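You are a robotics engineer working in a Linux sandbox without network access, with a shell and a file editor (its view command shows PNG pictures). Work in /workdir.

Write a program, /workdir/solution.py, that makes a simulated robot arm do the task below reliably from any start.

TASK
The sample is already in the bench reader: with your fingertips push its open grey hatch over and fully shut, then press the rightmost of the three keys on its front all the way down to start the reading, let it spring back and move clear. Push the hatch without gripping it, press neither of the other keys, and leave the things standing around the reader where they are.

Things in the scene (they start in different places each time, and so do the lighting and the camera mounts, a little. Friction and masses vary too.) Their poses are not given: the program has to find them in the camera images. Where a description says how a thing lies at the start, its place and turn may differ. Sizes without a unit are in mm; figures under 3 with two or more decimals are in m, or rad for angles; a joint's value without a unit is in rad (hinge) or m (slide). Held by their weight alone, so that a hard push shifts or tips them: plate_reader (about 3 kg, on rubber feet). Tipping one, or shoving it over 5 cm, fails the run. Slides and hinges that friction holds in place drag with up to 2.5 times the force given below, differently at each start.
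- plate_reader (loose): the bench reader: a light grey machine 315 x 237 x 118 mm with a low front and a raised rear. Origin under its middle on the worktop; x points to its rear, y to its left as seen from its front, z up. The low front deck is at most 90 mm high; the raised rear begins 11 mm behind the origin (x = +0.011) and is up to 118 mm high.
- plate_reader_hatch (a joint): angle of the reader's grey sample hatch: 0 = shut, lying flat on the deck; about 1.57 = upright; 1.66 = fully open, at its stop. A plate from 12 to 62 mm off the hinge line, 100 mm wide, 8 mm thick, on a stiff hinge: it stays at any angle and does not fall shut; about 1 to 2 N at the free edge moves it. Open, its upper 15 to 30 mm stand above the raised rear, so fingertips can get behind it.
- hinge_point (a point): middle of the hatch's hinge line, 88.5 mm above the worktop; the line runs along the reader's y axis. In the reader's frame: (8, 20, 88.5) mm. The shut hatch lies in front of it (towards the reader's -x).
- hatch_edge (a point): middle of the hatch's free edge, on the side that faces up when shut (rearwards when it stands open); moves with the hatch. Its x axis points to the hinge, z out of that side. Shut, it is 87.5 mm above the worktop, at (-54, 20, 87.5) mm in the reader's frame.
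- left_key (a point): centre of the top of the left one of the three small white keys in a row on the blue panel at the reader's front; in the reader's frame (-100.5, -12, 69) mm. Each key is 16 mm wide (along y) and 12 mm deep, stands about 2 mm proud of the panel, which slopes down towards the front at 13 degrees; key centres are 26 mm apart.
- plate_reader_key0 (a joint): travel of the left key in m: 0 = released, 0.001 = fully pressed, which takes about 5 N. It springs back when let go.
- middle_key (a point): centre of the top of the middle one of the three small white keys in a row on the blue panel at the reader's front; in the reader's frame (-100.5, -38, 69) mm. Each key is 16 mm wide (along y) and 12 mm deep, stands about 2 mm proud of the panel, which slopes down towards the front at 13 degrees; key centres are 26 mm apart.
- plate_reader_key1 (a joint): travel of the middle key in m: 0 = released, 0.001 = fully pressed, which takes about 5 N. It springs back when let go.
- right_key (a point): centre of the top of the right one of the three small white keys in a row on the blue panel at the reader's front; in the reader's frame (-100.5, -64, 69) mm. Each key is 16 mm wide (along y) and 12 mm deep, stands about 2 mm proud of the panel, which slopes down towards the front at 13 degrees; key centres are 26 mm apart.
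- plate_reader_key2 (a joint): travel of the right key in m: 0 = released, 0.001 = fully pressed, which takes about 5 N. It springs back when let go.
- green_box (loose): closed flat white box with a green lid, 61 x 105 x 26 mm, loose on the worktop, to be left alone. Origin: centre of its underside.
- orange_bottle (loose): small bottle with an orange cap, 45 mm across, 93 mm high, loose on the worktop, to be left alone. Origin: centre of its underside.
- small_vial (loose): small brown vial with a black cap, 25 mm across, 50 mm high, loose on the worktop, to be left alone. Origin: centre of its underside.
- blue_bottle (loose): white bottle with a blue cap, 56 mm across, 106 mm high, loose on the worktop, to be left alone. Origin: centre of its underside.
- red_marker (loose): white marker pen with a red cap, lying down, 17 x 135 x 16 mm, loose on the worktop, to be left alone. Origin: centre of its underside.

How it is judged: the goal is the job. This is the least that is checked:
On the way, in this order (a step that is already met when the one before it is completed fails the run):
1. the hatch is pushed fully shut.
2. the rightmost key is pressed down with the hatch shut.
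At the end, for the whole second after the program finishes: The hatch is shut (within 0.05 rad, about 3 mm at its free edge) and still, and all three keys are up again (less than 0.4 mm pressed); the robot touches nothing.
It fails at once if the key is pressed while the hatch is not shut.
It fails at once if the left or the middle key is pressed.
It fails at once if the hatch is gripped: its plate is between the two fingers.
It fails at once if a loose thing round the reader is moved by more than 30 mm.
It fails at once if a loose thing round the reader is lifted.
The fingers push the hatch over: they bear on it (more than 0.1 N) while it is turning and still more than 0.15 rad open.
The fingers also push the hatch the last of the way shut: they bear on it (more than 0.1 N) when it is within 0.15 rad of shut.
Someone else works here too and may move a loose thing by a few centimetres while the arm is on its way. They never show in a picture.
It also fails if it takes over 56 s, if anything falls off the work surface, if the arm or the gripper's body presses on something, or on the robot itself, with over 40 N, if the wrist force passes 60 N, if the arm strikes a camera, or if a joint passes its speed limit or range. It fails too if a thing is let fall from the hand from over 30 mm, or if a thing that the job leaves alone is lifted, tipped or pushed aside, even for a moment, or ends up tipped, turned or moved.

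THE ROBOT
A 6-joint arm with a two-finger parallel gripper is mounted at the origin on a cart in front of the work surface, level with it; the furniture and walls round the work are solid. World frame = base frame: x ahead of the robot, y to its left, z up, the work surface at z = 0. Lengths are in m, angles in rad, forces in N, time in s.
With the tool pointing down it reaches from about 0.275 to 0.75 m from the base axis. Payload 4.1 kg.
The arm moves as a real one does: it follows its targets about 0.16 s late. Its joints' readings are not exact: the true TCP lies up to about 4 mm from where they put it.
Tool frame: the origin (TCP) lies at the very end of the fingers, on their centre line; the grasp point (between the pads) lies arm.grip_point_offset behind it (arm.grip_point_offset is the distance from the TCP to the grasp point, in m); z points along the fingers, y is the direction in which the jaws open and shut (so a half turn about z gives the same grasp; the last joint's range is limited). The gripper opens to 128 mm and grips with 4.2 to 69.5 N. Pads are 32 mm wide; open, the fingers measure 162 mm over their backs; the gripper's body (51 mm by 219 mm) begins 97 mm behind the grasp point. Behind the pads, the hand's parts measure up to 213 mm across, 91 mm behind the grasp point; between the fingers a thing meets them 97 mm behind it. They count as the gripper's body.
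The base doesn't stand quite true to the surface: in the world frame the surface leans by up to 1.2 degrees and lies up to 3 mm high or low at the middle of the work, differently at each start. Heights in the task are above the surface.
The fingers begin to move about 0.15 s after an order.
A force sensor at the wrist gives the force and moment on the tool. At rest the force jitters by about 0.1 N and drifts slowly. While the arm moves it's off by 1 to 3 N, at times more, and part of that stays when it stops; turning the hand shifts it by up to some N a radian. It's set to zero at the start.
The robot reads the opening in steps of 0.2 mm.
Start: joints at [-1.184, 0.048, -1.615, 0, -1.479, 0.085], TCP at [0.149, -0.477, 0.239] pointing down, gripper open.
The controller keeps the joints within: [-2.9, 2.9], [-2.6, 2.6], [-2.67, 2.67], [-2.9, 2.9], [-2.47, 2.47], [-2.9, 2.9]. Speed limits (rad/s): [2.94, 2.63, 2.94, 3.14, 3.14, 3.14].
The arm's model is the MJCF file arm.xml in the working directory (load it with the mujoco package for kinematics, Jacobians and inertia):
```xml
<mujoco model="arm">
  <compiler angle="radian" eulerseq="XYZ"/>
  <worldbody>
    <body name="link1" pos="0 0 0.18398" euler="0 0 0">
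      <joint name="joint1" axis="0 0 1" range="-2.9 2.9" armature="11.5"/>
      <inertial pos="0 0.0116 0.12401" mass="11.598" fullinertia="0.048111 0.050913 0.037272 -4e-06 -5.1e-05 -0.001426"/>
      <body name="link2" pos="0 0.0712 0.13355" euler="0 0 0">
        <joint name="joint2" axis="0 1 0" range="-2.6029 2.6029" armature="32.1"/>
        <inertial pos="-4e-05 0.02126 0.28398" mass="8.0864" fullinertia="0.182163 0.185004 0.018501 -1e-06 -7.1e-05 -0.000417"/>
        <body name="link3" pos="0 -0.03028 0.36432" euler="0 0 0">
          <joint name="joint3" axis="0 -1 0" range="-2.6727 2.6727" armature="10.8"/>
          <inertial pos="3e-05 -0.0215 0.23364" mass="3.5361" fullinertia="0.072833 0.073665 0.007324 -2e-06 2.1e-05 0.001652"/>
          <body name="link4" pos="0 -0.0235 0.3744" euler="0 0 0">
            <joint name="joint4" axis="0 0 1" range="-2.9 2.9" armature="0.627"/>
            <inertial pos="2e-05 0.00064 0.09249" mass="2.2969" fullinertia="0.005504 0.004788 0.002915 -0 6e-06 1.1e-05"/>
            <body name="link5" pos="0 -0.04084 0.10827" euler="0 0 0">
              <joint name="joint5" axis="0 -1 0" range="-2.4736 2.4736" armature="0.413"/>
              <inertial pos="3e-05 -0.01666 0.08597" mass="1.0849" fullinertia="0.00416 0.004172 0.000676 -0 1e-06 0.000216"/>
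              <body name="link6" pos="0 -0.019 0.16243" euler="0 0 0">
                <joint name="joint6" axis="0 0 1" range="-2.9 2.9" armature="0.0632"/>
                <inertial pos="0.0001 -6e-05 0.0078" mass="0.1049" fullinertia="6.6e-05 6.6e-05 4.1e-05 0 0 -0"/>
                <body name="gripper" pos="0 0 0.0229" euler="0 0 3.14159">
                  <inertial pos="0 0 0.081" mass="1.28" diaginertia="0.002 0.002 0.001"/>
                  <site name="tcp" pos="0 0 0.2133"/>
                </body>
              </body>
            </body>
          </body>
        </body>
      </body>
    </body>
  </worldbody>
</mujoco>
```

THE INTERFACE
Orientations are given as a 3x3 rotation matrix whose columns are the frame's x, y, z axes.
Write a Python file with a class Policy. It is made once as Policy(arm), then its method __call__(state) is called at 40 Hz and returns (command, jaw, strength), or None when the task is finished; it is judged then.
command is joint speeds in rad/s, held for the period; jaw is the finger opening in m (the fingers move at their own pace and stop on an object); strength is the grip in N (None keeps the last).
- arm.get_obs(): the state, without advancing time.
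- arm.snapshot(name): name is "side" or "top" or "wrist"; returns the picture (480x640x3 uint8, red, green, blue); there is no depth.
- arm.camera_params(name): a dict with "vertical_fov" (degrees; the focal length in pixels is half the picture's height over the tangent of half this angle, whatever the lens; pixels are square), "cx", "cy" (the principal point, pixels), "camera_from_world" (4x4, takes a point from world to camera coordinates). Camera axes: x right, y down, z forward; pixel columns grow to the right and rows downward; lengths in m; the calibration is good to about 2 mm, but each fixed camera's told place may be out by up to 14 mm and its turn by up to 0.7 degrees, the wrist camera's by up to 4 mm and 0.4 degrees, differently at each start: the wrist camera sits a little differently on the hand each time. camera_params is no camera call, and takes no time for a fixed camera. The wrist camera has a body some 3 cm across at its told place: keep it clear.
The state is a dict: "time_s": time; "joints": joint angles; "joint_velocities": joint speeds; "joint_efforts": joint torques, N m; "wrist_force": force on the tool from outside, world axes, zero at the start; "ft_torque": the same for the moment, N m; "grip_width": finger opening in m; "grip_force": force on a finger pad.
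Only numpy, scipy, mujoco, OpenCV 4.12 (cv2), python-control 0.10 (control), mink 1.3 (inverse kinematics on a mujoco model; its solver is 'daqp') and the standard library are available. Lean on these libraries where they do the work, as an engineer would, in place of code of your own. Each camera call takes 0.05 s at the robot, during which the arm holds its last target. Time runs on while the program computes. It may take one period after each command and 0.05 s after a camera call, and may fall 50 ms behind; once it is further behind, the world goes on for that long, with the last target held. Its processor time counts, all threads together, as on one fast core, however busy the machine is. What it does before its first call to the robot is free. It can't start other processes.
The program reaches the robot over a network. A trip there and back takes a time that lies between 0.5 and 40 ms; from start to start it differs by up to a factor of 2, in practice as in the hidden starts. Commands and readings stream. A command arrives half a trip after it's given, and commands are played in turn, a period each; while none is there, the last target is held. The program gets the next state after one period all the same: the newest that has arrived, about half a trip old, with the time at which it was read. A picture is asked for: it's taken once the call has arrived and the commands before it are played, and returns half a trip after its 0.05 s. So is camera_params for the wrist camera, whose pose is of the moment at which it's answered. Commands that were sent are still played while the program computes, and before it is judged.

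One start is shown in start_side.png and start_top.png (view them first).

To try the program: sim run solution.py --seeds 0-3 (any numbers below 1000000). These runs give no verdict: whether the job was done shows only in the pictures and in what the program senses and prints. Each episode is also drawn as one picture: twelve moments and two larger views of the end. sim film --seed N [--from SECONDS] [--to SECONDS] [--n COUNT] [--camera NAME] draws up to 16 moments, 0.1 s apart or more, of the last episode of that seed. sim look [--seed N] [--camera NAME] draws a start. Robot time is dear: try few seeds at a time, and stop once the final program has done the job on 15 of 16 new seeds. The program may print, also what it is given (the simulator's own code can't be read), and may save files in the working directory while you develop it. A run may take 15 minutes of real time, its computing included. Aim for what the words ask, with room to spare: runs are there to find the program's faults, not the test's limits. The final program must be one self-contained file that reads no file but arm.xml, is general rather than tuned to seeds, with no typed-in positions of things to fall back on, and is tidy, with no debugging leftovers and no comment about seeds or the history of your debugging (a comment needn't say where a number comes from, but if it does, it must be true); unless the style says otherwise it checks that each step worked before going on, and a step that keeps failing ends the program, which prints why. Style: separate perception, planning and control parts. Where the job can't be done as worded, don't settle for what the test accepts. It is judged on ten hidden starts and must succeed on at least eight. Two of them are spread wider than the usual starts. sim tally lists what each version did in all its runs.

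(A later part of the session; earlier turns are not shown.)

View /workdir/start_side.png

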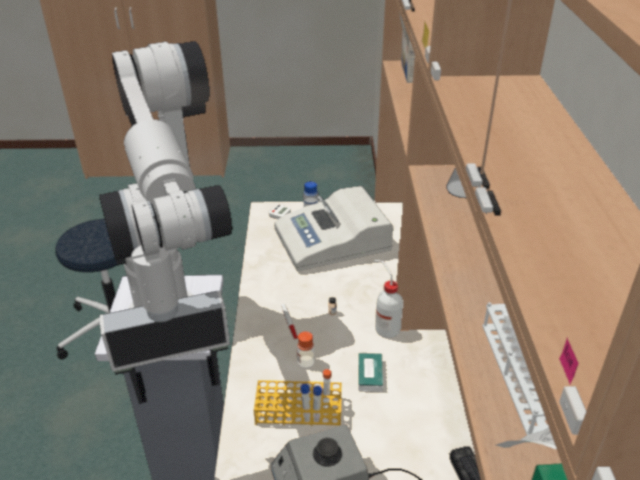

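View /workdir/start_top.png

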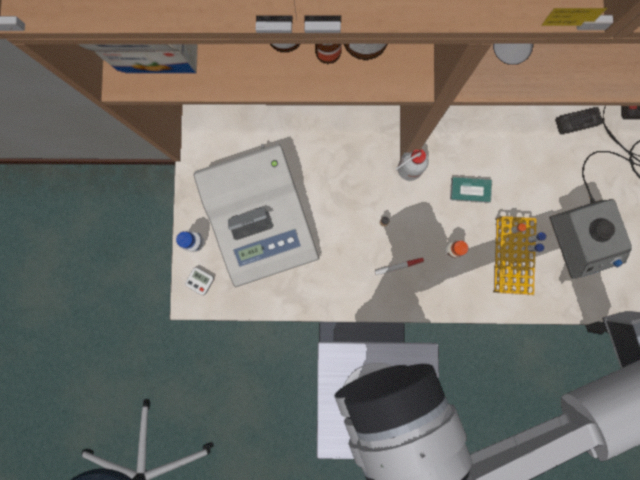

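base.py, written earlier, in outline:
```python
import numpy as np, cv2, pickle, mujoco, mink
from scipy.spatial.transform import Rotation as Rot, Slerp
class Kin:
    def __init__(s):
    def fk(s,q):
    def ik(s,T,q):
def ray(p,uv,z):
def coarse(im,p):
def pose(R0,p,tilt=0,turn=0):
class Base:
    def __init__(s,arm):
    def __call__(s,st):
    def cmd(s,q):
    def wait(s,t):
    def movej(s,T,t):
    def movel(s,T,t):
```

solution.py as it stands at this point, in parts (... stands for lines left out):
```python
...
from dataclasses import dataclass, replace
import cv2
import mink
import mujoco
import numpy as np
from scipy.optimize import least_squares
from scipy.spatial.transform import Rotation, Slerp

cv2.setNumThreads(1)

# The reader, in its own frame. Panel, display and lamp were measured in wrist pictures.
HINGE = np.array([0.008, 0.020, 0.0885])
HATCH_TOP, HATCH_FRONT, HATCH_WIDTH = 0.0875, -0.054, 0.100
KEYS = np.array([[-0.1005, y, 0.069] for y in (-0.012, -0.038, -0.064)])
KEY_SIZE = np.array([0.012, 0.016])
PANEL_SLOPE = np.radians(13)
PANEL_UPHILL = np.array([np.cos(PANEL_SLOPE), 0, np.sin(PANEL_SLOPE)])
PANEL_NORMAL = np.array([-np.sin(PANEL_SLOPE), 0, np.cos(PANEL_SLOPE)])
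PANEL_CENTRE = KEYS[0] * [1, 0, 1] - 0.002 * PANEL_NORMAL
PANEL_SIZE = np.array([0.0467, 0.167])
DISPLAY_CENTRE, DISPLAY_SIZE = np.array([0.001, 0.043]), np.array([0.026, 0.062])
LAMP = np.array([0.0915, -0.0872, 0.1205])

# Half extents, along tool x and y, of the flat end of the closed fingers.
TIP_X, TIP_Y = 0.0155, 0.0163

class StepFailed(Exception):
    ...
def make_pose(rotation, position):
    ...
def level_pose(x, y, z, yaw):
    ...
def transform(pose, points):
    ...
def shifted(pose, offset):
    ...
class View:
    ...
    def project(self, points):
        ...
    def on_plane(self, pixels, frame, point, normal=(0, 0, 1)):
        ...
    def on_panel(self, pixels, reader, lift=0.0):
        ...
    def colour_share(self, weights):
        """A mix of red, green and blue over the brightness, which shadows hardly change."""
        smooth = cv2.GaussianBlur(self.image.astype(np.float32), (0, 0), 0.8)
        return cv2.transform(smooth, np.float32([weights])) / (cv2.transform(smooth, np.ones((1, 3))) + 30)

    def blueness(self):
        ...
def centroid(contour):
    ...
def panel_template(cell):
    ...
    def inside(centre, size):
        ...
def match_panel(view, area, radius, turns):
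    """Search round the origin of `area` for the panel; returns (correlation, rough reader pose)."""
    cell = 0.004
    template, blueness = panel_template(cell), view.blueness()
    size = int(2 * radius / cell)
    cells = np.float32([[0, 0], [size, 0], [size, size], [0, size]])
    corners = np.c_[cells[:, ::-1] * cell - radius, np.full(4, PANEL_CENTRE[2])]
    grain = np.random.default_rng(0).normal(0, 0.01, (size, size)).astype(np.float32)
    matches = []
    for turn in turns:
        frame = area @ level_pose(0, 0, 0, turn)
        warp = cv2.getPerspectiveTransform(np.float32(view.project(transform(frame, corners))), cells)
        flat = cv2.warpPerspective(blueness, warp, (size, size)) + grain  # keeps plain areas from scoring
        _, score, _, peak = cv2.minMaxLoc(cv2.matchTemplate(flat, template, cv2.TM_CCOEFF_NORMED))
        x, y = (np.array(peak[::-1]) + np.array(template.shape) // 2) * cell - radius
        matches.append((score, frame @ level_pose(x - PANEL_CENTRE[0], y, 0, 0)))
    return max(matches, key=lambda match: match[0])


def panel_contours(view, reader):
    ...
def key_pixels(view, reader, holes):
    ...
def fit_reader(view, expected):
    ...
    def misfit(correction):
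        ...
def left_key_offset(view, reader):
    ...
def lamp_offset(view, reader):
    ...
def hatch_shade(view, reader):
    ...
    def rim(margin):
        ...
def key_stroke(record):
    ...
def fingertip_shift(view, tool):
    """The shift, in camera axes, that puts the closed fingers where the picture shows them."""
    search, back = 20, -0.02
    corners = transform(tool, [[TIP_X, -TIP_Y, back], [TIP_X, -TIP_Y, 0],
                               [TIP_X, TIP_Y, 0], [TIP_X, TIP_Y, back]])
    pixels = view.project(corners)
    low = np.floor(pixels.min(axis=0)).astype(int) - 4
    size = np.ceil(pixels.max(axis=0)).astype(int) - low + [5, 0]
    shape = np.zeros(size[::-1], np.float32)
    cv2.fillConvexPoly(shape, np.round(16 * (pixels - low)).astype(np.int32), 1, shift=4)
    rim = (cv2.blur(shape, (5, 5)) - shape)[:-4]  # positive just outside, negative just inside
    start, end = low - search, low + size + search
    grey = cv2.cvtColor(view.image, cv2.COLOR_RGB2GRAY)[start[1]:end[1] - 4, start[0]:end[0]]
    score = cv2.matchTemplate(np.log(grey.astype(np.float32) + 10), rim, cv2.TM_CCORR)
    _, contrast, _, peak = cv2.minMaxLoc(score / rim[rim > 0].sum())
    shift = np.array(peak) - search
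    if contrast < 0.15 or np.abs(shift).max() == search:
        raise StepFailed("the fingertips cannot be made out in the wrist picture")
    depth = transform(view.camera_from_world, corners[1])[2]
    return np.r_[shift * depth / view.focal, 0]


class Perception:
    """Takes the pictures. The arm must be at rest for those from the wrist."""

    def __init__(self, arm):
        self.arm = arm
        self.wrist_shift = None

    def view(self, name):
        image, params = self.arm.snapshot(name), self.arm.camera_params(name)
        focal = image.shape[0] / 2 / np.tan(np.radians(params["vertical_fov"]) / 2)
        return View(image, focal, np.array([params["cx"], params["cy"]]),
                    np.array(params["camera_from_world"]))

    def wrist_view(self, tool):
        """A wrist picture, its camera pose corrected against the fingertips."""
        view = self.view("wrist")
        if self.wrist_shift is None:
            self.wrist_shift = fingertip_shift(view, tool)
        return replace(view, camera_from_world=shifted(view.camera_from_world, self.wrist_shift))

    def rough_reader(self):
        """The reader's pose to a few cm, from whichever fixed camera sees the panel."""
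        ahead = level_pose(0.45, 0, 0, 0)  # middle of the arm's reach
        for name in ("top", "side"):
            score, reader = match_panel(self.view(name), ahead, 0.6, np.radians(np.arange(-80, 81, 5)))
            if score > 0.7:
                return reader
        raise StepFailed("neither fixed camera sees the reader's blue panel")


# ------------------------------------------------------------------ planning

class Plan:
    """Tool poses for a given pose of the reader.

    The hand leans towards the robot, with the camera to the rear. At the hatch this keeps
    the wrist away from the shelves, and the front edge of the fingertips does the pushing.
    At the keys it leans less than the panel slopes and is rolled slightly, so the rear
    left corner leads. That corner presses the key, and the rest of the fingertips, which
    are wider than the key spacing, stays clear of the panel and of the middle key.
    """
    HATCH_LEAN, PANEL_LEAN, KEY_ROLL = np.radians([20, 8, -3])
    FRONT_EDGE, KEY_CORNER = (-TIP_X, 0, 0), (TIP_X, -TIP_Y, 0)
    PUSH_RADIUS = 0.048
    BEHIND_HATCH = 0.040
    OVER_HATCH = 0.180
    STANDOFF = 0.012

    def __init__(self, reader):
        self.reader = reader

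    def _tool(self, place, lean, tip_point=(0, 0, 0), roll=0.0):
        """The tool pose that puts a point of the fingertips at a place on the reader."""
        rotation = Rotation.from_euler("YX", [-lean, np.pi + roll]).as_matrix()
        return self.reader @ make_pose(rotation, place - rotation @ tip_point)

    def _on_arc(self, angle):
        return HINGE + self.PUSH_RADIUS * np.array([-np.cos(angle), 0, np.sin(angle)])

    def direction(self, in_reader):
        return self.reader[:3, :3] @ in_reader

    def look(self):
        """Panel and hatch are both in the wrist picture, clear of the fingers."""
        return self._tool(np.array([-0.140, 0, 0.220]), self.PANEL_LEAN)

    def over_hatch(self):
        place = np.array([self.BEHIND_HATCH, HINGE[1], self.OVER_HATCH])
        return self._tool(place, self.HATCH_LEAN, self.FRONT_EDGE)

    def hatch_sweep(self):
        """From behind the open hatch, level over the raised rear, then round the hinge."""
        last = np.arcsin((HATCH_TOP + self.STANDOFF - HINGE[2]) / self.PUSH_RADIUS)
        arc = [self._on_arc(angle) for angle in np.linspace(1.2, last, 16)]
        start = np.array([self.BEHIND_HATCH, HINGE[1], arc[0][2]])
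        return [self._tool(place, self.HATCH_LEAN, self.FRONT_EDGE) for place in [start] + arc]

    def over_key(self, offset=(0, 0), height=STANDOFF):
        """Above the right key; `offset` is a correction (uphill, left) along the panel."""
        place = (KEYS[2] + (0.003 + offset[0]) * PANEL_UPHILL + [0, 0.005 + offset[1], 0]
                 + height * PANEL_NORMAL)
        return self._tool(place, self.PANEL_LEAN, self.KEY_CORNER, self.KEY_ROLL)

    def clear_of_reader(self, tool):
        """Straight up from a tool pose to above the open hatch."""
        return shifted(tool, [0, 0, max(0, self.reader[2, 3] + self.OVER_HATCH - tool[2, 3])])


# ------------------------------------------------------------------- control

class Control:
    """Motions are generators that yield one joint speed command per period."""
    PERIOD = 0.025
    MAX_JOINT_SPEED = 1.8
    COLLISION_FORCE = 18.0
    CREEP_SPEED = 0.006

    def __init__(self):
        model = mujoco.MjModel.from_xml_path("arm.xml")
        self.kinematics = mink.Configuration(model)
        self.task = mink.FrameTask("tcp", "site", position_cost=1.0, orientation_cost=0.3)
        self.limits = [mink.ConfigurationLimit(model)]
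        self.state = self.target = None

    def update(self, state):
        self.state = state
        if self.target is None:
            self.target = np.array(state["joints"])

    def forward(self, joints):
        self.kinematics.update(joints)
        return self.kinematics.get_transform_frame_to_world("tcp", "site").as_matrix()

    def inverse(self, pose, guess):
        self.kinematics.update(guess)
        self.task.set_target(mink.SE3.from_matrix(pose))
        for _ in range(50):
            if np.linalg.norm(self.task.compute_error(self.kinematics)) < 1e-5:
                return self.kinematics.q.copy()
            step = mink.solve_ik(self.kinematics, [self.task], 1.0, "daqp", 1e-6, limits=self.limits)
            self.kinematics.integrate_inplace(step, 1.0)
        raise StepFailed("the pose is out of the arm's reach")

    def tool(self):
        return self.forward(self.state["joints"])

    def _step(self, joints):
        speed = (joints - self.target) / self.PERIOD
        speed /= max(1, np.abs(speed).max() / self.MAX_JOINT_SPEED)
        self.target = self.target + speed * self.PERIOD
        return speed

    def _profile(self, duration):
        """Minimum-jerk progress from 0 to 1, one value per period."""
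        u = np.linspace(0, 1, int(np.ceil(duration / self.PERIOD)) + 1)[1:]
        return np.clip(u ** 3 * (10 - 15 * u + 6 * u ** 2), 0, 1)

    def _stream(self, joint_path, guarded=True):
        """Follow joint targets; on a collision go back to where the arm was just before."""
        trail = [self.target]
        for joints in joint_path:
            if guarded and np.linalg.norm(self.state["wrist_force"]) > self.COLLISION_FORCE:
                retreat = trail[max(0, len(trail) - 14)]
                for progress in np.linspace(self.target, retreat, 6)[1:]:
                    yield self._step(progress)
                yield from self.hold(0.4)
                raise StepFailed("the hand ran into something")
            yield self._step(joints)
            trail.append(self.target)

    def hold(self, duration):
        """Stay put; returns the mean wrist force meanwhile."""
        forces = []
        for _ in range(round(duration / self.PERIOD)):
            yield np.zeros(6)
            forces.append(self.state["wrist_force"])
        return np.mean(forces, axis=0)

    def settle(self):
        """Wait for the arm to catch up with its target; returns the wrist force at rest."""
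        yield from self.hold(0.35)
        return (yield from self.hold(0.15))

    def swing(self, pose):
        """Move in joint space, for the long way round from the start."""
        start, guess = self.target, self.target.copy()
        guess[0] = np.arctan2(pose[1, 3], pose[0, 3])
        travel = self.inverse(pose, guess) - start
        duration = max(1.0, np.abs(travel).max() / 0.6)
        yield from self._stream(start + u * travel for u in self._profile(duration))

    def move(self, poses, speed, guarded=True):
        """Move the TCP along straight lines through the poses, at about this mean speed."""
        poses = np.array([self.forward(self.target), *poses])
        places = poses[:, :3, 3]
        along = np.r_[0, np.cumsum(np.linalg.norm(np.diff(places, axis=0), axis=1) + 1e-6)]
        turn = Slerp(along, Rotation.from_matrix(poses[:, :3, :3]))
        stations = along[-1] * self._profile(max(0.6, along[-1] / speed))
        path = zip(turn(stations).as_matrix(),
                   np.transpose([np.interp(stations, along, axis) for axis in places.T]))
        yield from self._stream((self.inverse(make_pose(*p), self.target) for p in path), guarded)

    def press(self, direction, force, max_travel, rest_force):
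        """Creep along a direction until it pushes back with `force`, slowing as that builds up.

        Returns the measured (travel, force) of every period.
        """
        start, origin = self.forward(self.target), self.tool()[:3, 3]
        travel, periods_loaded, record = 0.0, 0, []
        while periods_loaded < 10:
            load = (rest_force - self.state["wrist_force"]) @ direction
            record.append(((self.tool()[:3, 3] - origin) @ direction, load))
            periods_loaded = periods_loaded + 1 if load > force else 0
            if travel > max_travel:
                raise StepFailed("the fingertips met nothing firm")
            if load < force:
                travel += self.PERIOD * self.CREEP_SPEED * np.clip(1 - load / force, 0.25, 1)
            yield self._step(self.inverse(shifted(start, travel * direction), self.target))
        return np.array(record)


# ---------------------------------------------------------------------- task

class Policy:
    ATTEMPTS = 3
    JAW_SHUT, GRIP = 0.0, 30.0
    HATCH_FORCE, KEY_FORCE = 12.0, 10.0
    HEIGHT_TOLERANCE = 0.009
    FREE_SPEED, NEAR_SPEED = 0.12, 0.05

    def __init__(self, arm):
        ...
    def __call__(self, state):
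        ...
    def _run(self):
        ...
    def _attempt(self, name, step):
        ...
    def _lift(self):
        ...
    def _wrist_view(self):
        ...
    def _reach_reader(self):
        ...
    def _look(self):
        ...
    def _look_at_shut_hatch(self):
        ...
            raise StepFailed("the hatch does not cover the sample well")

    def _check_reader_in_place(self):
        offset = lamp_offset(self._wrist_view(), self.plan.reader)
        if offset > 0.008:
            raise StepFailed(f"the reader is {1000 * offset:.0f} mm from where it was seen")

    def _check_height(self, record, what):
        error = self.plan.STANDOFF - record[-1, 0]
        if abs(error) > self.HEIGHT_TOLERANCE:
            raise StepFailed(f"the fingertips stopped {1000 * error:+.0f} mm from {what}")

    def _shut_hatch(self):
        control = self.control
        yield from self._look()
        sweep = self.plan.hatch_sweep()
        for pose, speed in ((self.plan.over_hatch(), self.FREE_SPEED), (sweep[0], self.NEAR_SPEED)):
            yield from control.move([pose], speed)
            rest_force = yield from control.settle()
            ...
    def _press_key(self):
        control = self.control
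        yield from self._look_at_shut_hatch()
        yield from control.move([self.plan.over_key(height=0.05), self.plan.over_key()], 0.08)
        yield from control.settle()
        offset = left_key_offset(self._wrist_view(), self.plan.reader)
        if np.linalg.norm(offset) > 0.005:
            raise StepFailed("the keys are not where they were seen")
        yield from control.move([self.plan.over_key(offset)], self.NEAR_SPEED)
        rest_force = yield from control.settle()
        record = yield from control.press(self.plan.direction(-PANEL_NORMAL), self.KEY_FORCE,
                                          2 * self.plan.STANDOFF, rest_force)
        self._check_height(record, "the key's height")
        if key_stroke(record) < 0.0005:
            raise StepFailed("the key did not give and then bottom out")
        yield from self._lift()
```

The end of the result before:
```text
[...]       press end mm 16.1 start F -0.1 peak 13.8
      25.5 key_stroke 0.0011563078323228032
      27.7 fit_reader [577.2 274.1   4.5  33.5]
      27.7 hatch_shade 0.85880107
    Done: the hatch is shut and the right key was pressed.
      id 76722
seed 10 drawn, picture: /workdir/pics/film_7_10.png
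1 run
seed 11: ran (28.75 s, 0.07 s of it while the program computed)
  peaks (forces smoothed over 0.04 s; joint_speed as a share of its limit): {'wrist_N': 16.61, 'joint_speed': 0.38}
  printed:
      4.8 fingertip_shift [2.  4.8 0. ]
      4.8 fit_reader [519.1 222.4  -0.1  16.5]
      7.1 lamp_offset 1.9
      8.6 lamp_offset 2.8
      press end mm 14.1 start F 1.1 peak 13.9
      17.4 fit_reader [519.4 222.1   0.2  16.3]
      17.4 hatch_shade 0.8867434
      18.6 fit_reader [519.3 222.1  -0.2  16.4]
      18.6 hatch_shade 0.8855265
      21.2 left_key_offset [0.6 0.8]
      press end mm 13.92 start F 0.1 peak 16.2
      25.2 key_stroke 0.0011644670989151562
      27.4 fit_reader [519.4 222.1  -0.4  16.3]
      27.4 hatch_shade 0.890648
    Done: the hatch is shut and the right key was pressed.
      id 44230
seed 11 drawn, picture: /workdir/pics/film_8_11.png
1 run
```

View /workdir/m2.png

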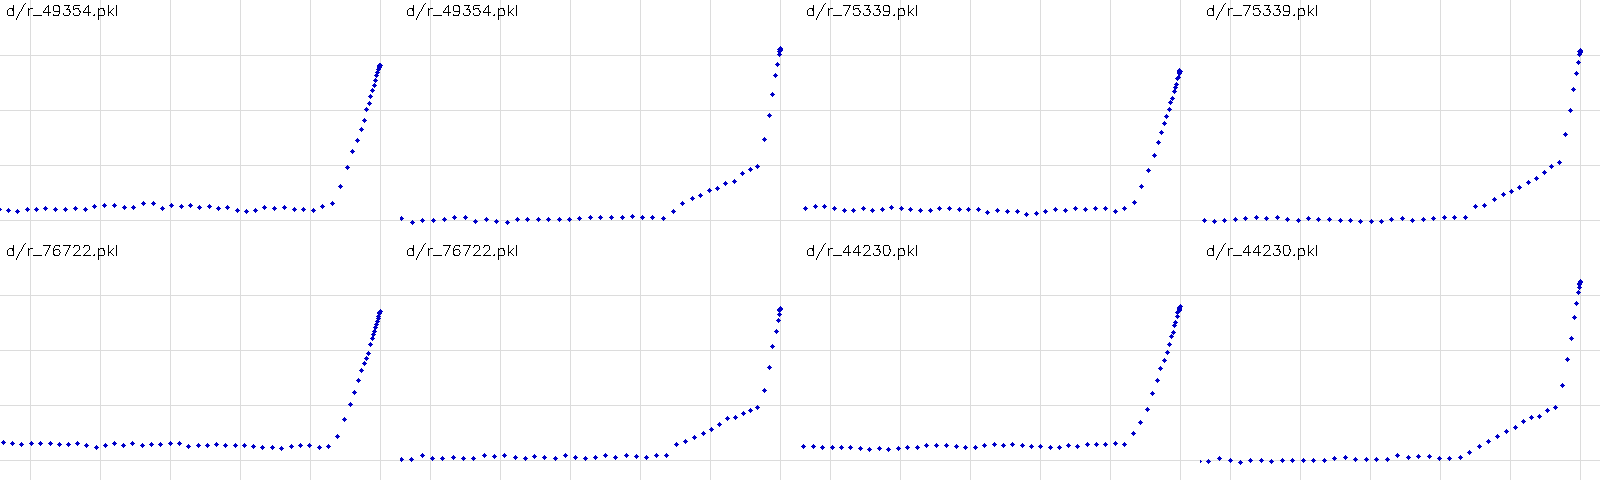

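```bash
cd /workdir; sim film --seed 10 --from 7 --to 15 --n 12 --camera side; sed -i 's/PANEL_SIZE = np.array(\[0.0467, 0.167\])/PANEL_SIZE = np.array([0.047, 0.1684])/; s/Panel, display and lamp were measured in wrist pictures./Panel, display and lamp were measured with the robot./' solution.py
cat >> wrap.py <<'E'
_r=Perception.rough_reader
def _rr(s):
    T=_r(s);print('  rough',np.r_[T[:2,3]*1e3,np.degrees(np.arctan2(T[1,0],T[0,0]))].round(0));return T
Perception.rough_reader=_rr
E
cat > inj.py <<'E'
_r2=Perception.rough_reader;_f2=fit_reader;CNT=[0,0]
def _rr2(s):
    CNT[0]+=1;T=_r2(s);return T@level_pose(.045,.03,0,.15) if CNT[0]==1 else T
Perception.rough_reader=_rr2
def fit_reader(v,e):
    T=_f2(v,e);CNT[1]+=1
    return T@level_pose(*{1:(-.03,.01,0,0),4:(0,.026,0,0)}.get(CNT[1],(0,0,0,0)))
E
cat solution.py wrap.py inj.py > dbg.py; sim run dbg.py --seeds 4
```

View /workdir/pics/film_7_10.png

```text
picture: /workdir/pics/part_1_10.png
seed 4: ran (40.02 s, 0.23 s of it while the program computed)
  peaks (forces smoothed over 0.04 s; joint_speed as a share of its limit): {'wrist_N': 16.47, 'joint_speed': 0.38}
  printed:
      rough [453. 308.  20.]
      5.0 fingertip_shift [0.4 0.8 0. ]
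      rough [452. 311.  20.]
    Attempt 1 to shut the hatch failed: the panel in the wrist picture does not fit the reader's.
      7.0 fit_reader [464.2 305.    3.9  21.8]
      9.0 lamp_offset 32.8
    Attempt 2 to shut the hatch failed: the reader is 33 mm from where it was seen.
      11.9 fit_reader [464.  304.9   2.8  21.8]
      14.3 lamp_offset 2.3
      15.8 lamp_offset 2.5
      press end mm 11.56 start F 0.7 peak 13.9
      24.2 fit_reader [463.9 304.6   4.4  21.8]
      24.2 hatch_shade 0.8902869
      25.3 fit_reader [463.7 304.6   3.4  21.8]
      25.3 hatch_shade 1.0000689
      27.8 left_key_offset [  0.3 -25.6]
    Attempt 1 to press the right key failed: the keys are not where they were seen.
      30.0 fit_reader [464.4 304.8   3.5  21.8]
      30.0 hatch_shade 0.89274293
      32.8 left_key_offset [-0.7  0.2]
      press end mm 11.76 start F 0.1 peak 16.2
      36.4 key_stroke 0.0011835880327731238
      38.6 fit_reader [463.9 304.4   3.4  21.7]
      38.6 hatch_shade 0.8891038
    Done: the hatch is shut and the right key was pressed.
      id 67640
seed 4 drawn, picture: /workdir/pics/film_9_4.png
1 run
```

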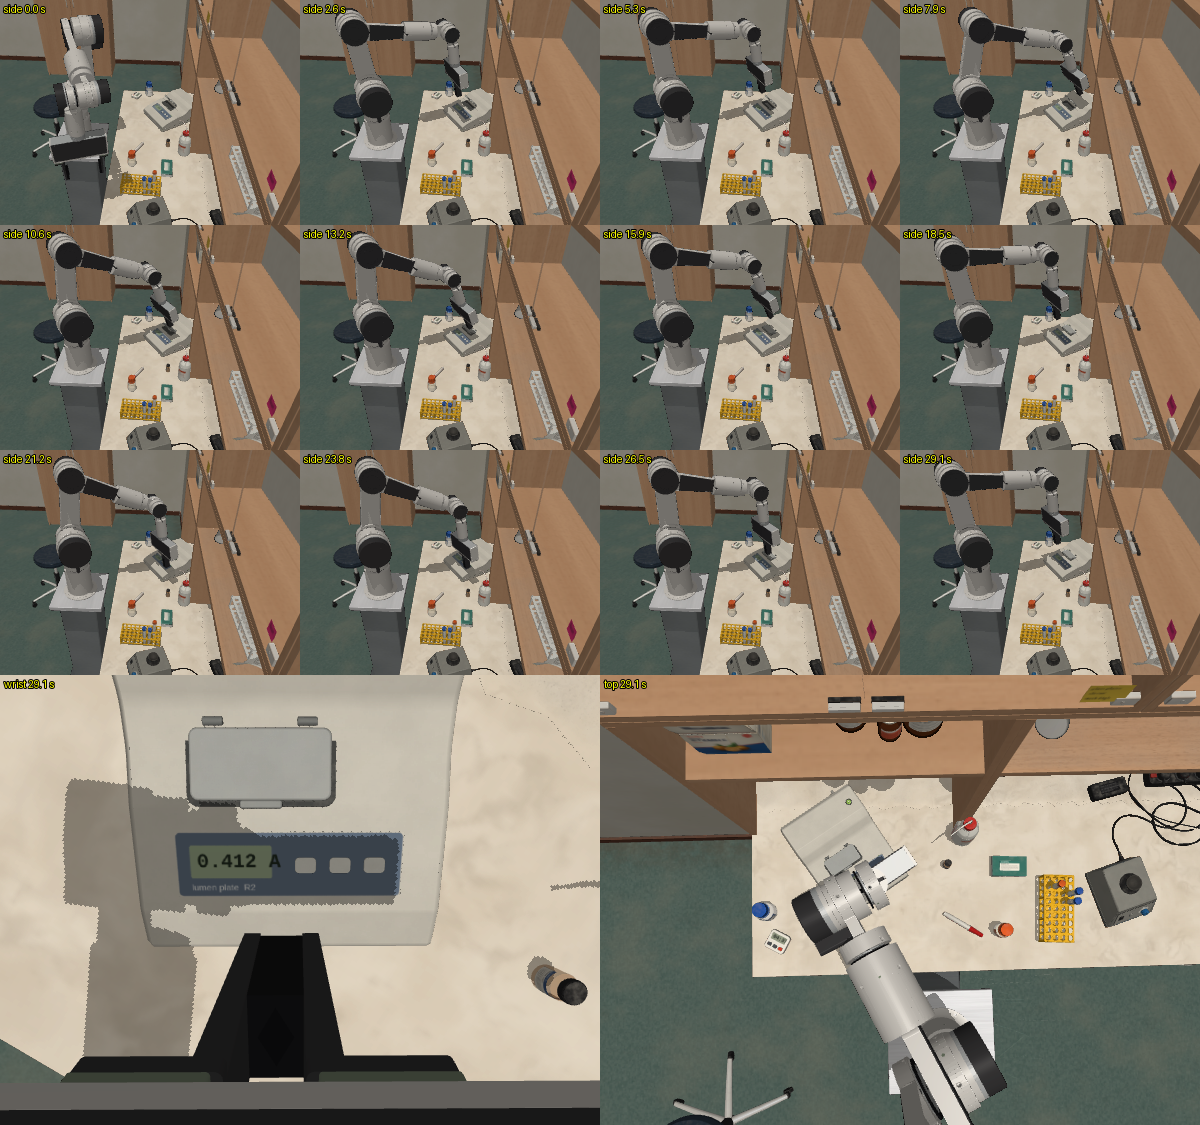

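```bash
cd /workdir; python - <<'E'
from base import *
import solution as S
o=pickle.load(open('d/a.pkl','rb'));pts=[]
for a,b in (((398,164),(386,256)),((418,150),(402,282))):
    A=[];B=[]
    for p,uv in((o['top'][1],a),(o['side'][1],b)):
        p0,p1=ray(p,np.array(uv,float),0)[0],ray(p,np.array(uv,float),.5)[0];d=(p1-p0)/np.linalg.norm(p1-p0);M=np.eye(3)-np.outer(d,d);A.append(M);B.append(M@p0)
    r=np.linalg.lstsq(np.vstack(A),np.hstack(B));print(r[:2]);pts.append(r[0])
P=np.array(pts+[(pts[0]+pts[1])/2+[0,0,.02]])
for r in ((.508,.228,0,.7),(.58,.22,0,.7),(.6,.19,0,.8),(.6,.19,0,.3)):
  o=[]
  for roll in (3,12,20):
    S.Plan.KEY_ROLL=-np.radians(roll);d=9
    for h in (.0,.02,.05):
        L=S.transform(np.linalg.inv(S.Plan(S.level_pose(*r)).over_key(height=h)),P)
        d=min(d,np.linalg.norm(np.maximum(np.abs(L-[0,0,-.155])-[.026,.11,.052],0),axis=1).min())
    o.append(round(d*1e3))
  print(r,o)
E
```

View /workdir/pics/part_1_10.png

```text
(array([ 0.58  , -0.0326,  0.1949]), array([0.]))
(array([ 0.6196, -0.087 ,  0.1532]), array([0.0001]))
(0.508, 0.228, 0, 0.7) [66, 85, 104]
(0.58, 0.22, 0, 0.7) [14, 33, 52]
(0.6, 0.19, 0, 0.8) [15, 16, 17]
(0.6, 0.19, 0, 0.3) [34, 50, 69]
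```

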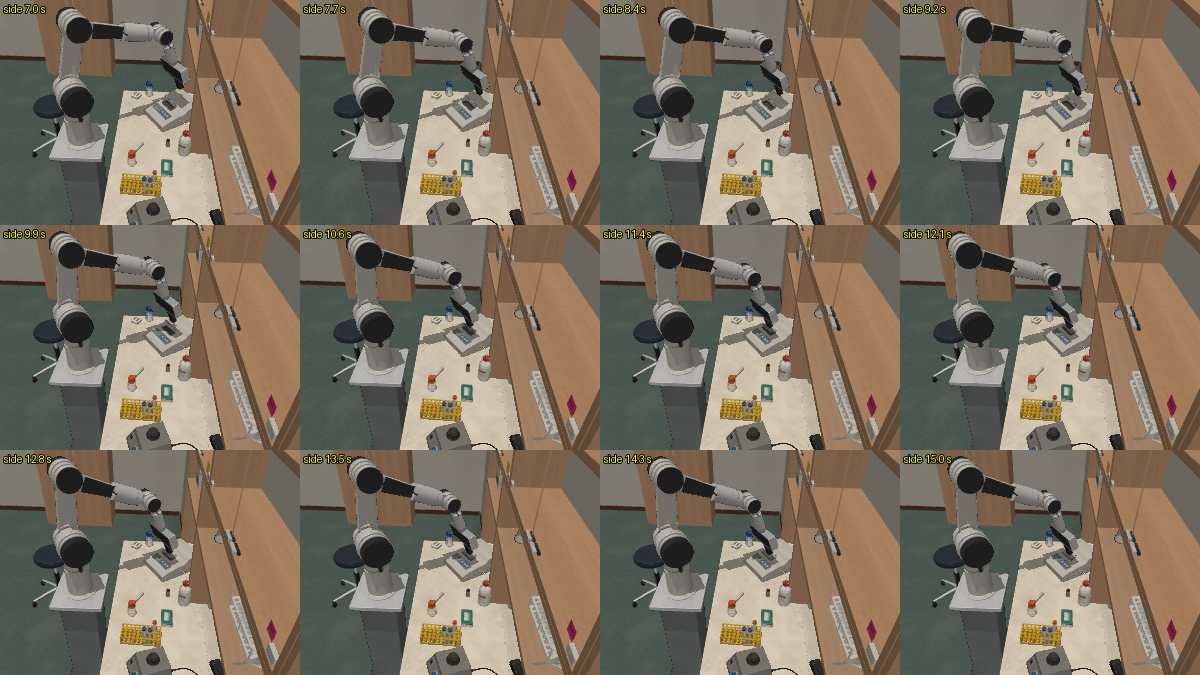

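```bash
cd /workdir; python - <<'E'
s=open('solution.py').read()
s=s.replace("np.radians([20, 8, -3])","np.radians([20, 8, -15])").replace("[0, 0.005 + offset[1], 0]","[0, 0.001 + offset[1], 0]").replace("(0.003 + offset[0])","(0.002 + offset[0])")
a=s.index("    At the keys it leans");b=s.index('    """\n    HATCH_LEAN')
s=s[:a]+'''    At the keys it leans less than the panel slopes and is rolled, so the rear left corner
    leads. That corner presses the key, while the rest of the fingertips, which are wider
    than the key spacing, stays clear of the panel and of the middle key. The roll also
    raises the end of the gripper's body that overhangs the things beside the reader.
'''+s[b:]
s=s.replace("ATTEMPTS = 3","ATTEMPTS = 4")
s=s.replace('''    def _check_height(self, record, what):
        error = self.plan.STANDOFF - record[-1, 0]
        if abs(error) > self.HEIGHT_TOLERANCE:
            raise StepFailed(f"the fingertips stopped {1000 * error:+.0f} mm from {what}")
''','''    def _check_height(self, record, what):
        error = self.plan.STANDOFF - record[-1, 0]
        outcome = f"stopped {1000 * error:+.1f} mm from {what}"
        if abs(error) > self.HEIGHT_TOLERANCE:
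            raise StepFailed(f"the fingertips {outcome}")
        print(f"The fingertips {outcome}, pressing with {record[-1, 1]:.0f} N.")
''')
s=s.replace('''        if key_stroke(record) < 0.0005:
            raise StepFailed("the key did not give and then bottom out")
''','''        stroke = key_stroke(record)
        if stroke < self.MIN_KEY_STROKE:
            raise StepFailed("the key did not give and then bottom out")
        print(f"The key gave {1000 * stroke:.1f} mm and bottomed out.")
''')
s=s.replace("    HEIGHT_TOLERANCE = 0.009\n","    HEIGHT_TOLERANCE, PLACE_TOLERANCE, KEY_TOLERANCE = 0.009, 0.008, 0.005\n    MIN_KEY_STROKE, MIN_HATCH_SHADE = 0.0006, 0.62\n")
s=s.replace("< 0.62:","< self.MIN_HATCH_SHADE:").replace("offset > 0.008","offset > self.PLACE_TOLERANCE").replace("norm(offset) > 0.005","norm(offset) > self.KEY_TOLERANCE")
s=s.replace('''        return cv2.transform(smooth, np.float32([weights])) / (cv2.transform(smooth, np.ones((1, 3))) + 30)
''','''        brightness = cv2.transform(smooth, np.ones((1, 3)))
        return cv2.transform(smooth, np.float32([weights])) / (brightness + 30)
''')
s=s.replace('''        flat = cv2.warpPerspective(blueness, warp, (size, size)) + grain  # keeps plain areas from scoring
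''','''        flat = cv2.warpPerspective(blueness, warp, (size, size)) + grain
''').replace("    grain = ","    # A little grain keeps plain areas from scoring in the normalised correlation.\n    grain = ")
open('solution.py','w').write(s)
E
cat solution.py | sed -n 50,260p; rm d/r_*; cat solution.py wrap.py > dbg.py; sim run dbg.py --seeds 6-7; python - <<'E'
import glob,pickle,cv2,numpy as np
o=[]
for f in glob.glob('d/r_*.pkl'):
    D=pickle.load(open(f,'rb'));o.append(np.hstack([D['views'][i][1]['image'][...,::-1] for n,i,r in D['ev'] if n in('lamp_offset','left_key_offset')][:3]))
cv2.imwrite('m.png',np.vstack(o))
E
```

View /workdir/m.png

```text


def transform(pose, points):
    return np.asarray(points) @ pose[:3, :3].T + pose[:3, 3]


def shifted(pose, offset):
    return make_pose(pose[:3, :3], pose[:3, 3] + offset)


# ---------------------------------------------------------------- perception

@dataclass
class View:
    """A picture and the pinhole camera that took it."""
    image: np.ndarray
    focal: float
    centre: np.ndarray
    camera_from_world: np.ndarray

    def project(self, points):
        local = transform(self.camera_from_world, points)
        return self.centre + self.focal * local[..., :2] / local[..., 2:]

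    def on_plane(self, pixels, frame, point, normal=(0, 0, 1)):
        """Where the pixels' rays meet a plane; plane and result are in the given frame."""
        camera = np.linalg.inv(self.camera_from_world @ frame)
        slopes = (np.atleast_2d(pixels) - self.centre) / self.focal
        rays = np.c_[slopes, np.ones(len(slopes))] @ camera[:3, :3].T
        reach = (point - camera[:3, 3]) @ normal / (rays @ normal)
        return camera[:3, 3] + rays * reach[:, None]

    def on_panel(self, pixels, reader, lift=0.0):
        """Pixels as (uphill, left) offsets from the panel's centre, `lift` above its face."""
        points = self.on_plane(pixels, reader, PANEL_CENTRE + lift * PANEL_NORMAL, PANEL_NORMAL)
        return np.c_[(points - PANEL_CENTRE) @ PANEL_UPHILL, points[:, 1]]

    def colour_share(self, weights):
        """A mix of red, green and blue over the brightness, which shadows hardly change."""
        smooth = cv2.GaussianBlur(self.image.astype(np.float32), (0, 0), 0.8)
        brightness = cv2.transform(smooth, np.ones((1, 3)))
        return cv2.transform(smooth, np.float32([weights])) / (brightness + 30)

    def blueness(self):
        return np.clip(self.colour_share([-1, 0, 1]), -0.1, 0.25)


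def centroid(contour):
    moments = cv2.moments(contour)
    return np.array([moments["m10"], moments["m01"]]) / moments["m00"]


def panel_template(cell):
    """How blue the panel and the deck round it are, on a grid of (uphill, left) cells."""
    fine = 4
    shape = 2 * np.ceil((PANEL_SIZE / 2 + 0.010) / cell).astype(int) + 1
    grid = (np.moveaxis(np.indices(shape * fine), 0, -1) - (shape * fine - 1) / 2) * cell / fine

    def inside(centre, size):
        return np.all(np.abs(grid - centre) < size / 2, axis=-1)

    blue = inside([0, 0], PANEL_SIZE) & ~inside(DISPLAY_CENTRE, DISPLAY_SIZE)
    for key in KEYS:
        blue &= ~inside([0, key[1]], KEY_SIZE)
    return cv2.resize(blue.astype(np.float32), shape[::-1], interpolation=cv2.INTER_AREA)


def match_panel(view, area, radius, turns):
    """Search round the origin of `area` for the panel; returns (correlation, rough reader pose)."""
    cell = 0.004
    template, blueness = panel_template(cell), view.blueness()
    size = int(2 * radius / cell)
    cells = np.float32([[0, 0], [size, 0], [size, size], [0, size]])
    corners = np.c_[cells[:, ::-1] * cell - radius, np.full(4, PANEL_CENTRE[2])]
    # A little grain keeps plain areas from scoring in the normalised correlation.
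    grain = np.random.default_rng(0).normal(0, 0.01, (size, size)).astype(np.float32)
    matches = []
    for turn in turns:
        frame = area @ level_pose(0, 0, 0, turn)
        warp = cv2.getPerspectiveTransform(np.float32(view.project(transform(frame, corners))), cells)
        flat = cv2.warpPerspective(blueness, warp, (size, size)) + grain
        _, score, _, peak = cv2.minMaxLoc(cv2.matchTemplate(flat, template, cv2.TM_CCOEFF_NORMED))
        x, y = (np.array(peak[::-1]) + np.array(template.shape) // 2) * cell - radius
        matches.append((score, frame @ level_pose(x - PANEL_CENTRE[0], y, 0, 0)))
    return max(matches, key=lambda match: match[0])


def panel_contours(view, reader):
    """The outline of the blue region where the panel should be, and the holes in it."""
    blueness = ((view.blueness() + 0.1) * 700).astype(np.uint8)
    reach = (PANEL_SIZE / 2 + 0.015) * np.array([[1, 1], [1, -1], [-1, -1], [-1, 1]])
    corners = PANEL_CENTRE + reach @ [PANEL_UPHILL, [0, 1, 0]]
    near = cv2.fillConvexPoly(np.zeros_like(blueness), np.int32(view.project(transform(reader, corners))), 1)
    level, _ = cv2.threshold(blueness[near > 0], 0, 1, cv2.THRESH_OTSU)
    contours, tree = cv2.findContours(near * (blueness > level), cv2.RETR_CCOMP, cv2.CHAIN_APPROX_NONE)
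    if not contours:
        raise StepFailed("the reader's blue panel is not in view")
    largest = np.argmax([cv2.contourArea(contour) for contour in contours])
    return contours[largest], [contours[i] for i in np.flatnonzero(tree[0, :, 3] == largest)]


def key_pixels(view, reader, holes):
    """Centres of the key-shaped holes, from left to right."""
    found = []
    for hole in holes:
        shape = view.on_panel(hole[:, 0], reader)
        filled = cv2.contourArea(shape.astype(np.float32)) / KEY_SIZE.prod()
        if 0.8 < filled < 1.8 and np.all(np.abs(np.ptp(shape, axis=0) - KEY_SIZE - 0.002) < 0.005):
            found.append((-shape[:, 1].mean(), *centroid(hole)))
    return np.array(sorted(found)).reshape(-1, 3)[:, 1:]


def fit_reader(view, expected):
    """The reader's pose from the panel's outline and its three keys in a wrist picture."""
    area = expected @ level_pose(PANEL_CENTRE[0], 0, 0, 0)
    _, rough = match_panel(view, area, 0.17, np.radians(np.arange(-24, 25, 3)))
    outline, holes = panel_contours(view, rough)
    keys = key_pixels(view, rough, holes)
    if len(keys) != len(KEYS):
        raise StepFailed(f"{len(keys)} keys are in view instead of three")
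    outline = outline[::3, 0]

    def misfit(correction):
        reader = rough @ level_pose(*correction)
        edge = (np.abs(view.on_panel(outline, reader)) - PANEL_SIZE / 2).max(axis=1)
        key = view.on_panel(keys, reader, lift=0.001) - KEYS[:, :2] * [0, 1]
        return 1000 * np.r_[edge, 3 * key.ravel()]

    fit = least_squares(misfit, np.zeros(4), loss="cauchy", x_scale=[1, 1, 3, 15], max_nfev=25)
    edge_mm, key_mm = np.abs(fit.fun[:len(outline)]), np.abs(fit.fun[len(outline):]) / 3
    if np.percentile(edge_mm, 80) > 1.2 or key_mm.max() > 2.5 or abs(fit.x[2]) > 0.025:
        raise StepFailed("the panel in the wrist picture does not fit the reader's")
    return rough @ level_pose(*fit.x)


def left_key_offset(view, reader):
    """How far (uphill, left) the leftmost key in view is from where the left key should be."""
    keys = key_pixels(view, reader, panel_contours(view, reader)[1])
    if not len(keys):
        raise StepFailed("no key is in view beside the fingers")
    return view.on_panel(keys[0], reader, lift=0.001)[0] - [0, KEYS[0, 1]]


def lamp_offset(view, reader):
    """How far the green lamp on the reader's rear is from where it should be."""
    greenness = view.colour_share([-0.5, 1, -0.5])
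    mask = (greenness > np.median(greenness) + 0.07).astype(np.uint8)
    _, _, stats, centres = cv2.connectedComponentsWithStats(mask)
    centres = centres[1:][stats[1:, cv2.CC_STAT_AREA] > 100]
    if not len(centres):
        raise StepFailed("the reader's lamp is not in view")
    return np.linalg.norm(view.on_plane(centres, reader, LAMP) - LAMP, axis=1).min()


def hatch_shade(view, reader):
    """Brightness just inside the sample well's front and sides over that of the deck outside.

    The open well is much darker than the deck; the hatch that covers it is not.
    """
    grey = cv2.blur(cv2.cvtColor(view.image, cv2.COLOR_RGB2GRAY).astype(np.float32), (5, 5))

    def rim(margin):
        front, half_width = HATCH_FRONT - margin, HATCH_WIDTH / 2 + margin
        points = [(x, HINGE[1] + side * half_width) for x in np.linspace(-0.045, -0.030, 6) for side in (-1, 1)]
        points += [(front, HINGE[1] + side * y) for y in np.linspace(0.022, 0.040, 5) for side in (-1, 1)]
        pixels = view.project(transform(reader, np.c_[points, np.full(len(points), HATCH_TOP)]))
        return cv2.remap(grey, np.float32([pixels]), None, cv2.INTER_LINEAR) + 1

    return np.median(rim(-0.007) / rim(0.011))


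def key_stroke(record):
    """From a press's (travel, force) record: how far the key gave before it bottomed out."""
    travel, load = record.T
    load = load - np.median(load[:len(load) // 2])
    touch = np.flatnonzero(load < 0.7)[-1]
    travel, load = travel[touch:], np.maximum.accumulate(load[touch:])
    firm, full = np.interp([0.75 * load[-1], load[-1]], load, travel)
    elastic = 4 * (full - firm)  # what the arm and the fingertips give over the whole load
    return full - np.interp(0.7, load, travel) - elastic


def fingertip_shift(view, tool):
    """The shift, in camera axes, that puts the closed fingers where the picture shows them."""
    search, back = 20, -0.02
    corners = transform(tool, [[TIP_X, -TIP_Y, back], [TIP_X, -TIP_Y, 0],
                               [TIP_X, TIP_Y, 0], [TIP_X, TIP_Y, back]])
    pixels = view.project(corners)
    low = np.floor(pixels.min(axis=0)).astype(int) - 4
    size = np.ceil(pixels.max(axis=0)).astype(int) - low + [5, 0]
    shape = np.zeros(size[::-1], np.float32)
    cv2.fillConvexPoly(shape, np.round(16 * (pixels - low)).astype(np.int32), 1, shift=4)
    rim = (cv2.blur(shape, (5, 5)) - shape)[:-4]  # positive just outside, negative just inside
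    start, end = low - search, low + size + search
    grey = cv2.cvtColor(view.image, cv2.COLOR_RGB2GRAY)[start[1]:end[1] - 4, start[0]:end[0]]
    score = cv2.matchTemplate(np.log(grey.astype(np.float32) + 10), rim, cv2.TM_CCORR)
    _, contrast, _, peak = cv2.minMaxLoc(score / rim[rim > 0].sum())
    shift = np.array(peak) - search
    if contrast < 0.15 or np.abs(shift).max() == search:
        raise StepFailed("the fingertips cannot be made out in the wrist picture")
    depth = transform(view.camera_from_world, corners[1])[2]
    return np.r_[shift * depth / view.focal, 0]


class Perception:
    """Takes the pictures. The arm must be at rest for those from the wrist."""

    def __init__(self, arm):
        self.arm = arm
        self.wrist_shift = None

seed 6: ran (29.93 s, 0.06 s of it while the program computed)
  peaks (forces smoothed over 0.04 s; joint_speed as a share of its limit): {'wrist_N': 16.18, 'joint_speed': 0.38}
  printed:
      rough [474. 223.  25.]
      4.7 fingertip_shift [1.2 3.6 0. ]
      4.7 fit_reader [476.7 227.8   8.9  25.6]
      6.9 lamp_offset 1.5
      8.4 lamp_offset 1.9
      press end mm 17.62 start F 1.2 peak 13.9
    The fingertips stopped -5.6 mm from the shut hatch's height, pressing with 14 N.
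      17.8 fit_reader [476.9 227.8   8.9  25.5]
      17.8 hatch_shade 0.8828651
      19.0 fit_reader [476.7 227.7   9.2  25.5]
      19.0 hatch_shade 0.8815002
      21.6 left_key_offset [0.9 1. ]
      press end mm 17.93 start F -0.1 peak 14.4
    The fingertips stopped -5.9 mm from the key's height, pressing with 14 N.
      26.3 key_stroke 0.0011434738215240284
    The key gave 1.1 mm and bottomed out.
      28.6 fit_reader [476.8 228.    9.5  25.7]
      28.6 hatch_shade 0.88108015
    Done: the hatch is shut and the right key was pressed.
      id 60811
seed 7: ran (28.8 s, 0.07 s of it while the program computed)
  peaks (forces smoothed over 0.04 s; joint_speed as a share of its limit): {'wrist_N': 16.28, 'joint_speed': 0.38}
  printed:
      rough [525. 261.  20.]
      4.7 fingertip_shift [-0.8  2.8  0. ]
      4.7 fit_reader [521.6 263.1   6.4  21.8]
      6.9 lamp_offset 2.3
      8.4 lamp_offset 2.0
      press end mm 13.37 start F 1.6 peak 14.0
    The fingertips stopped -1.4 mm from the shut hatch's height, pressing with 14 N.
      17.3 fit_reader [521.7 263.    6.9  21.8]
      17.3 hatch_shade 0.8639024
      18.4 fit_reader [521.6 262.9   5.8  21.8]
      18.4 hatch_shade 0.8649573
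      21.1 left_key_offset [0.7 1.2]
      press end mm 14.84 start F 0.1 peak 13.8
    The fingertips stopped -2.8 mm from the key's height, pressing with 14 N.
      25.2 key_stroke 0.0012477137076289235
    The key gave 1.2 mm and bottomed out.
      27.4 fit_reader [521.9 263.1   6.9  21.8]
      27.4 hatch_shade 0.8630905
    Done: the hatch is shut and the right key was pressed.
      id 18656
seed 6 drawn, picture: /workdir/pics/film_11_6.png
seed 7 drawn, picture: /workdir/pics/film_11_7.png
2 run
```

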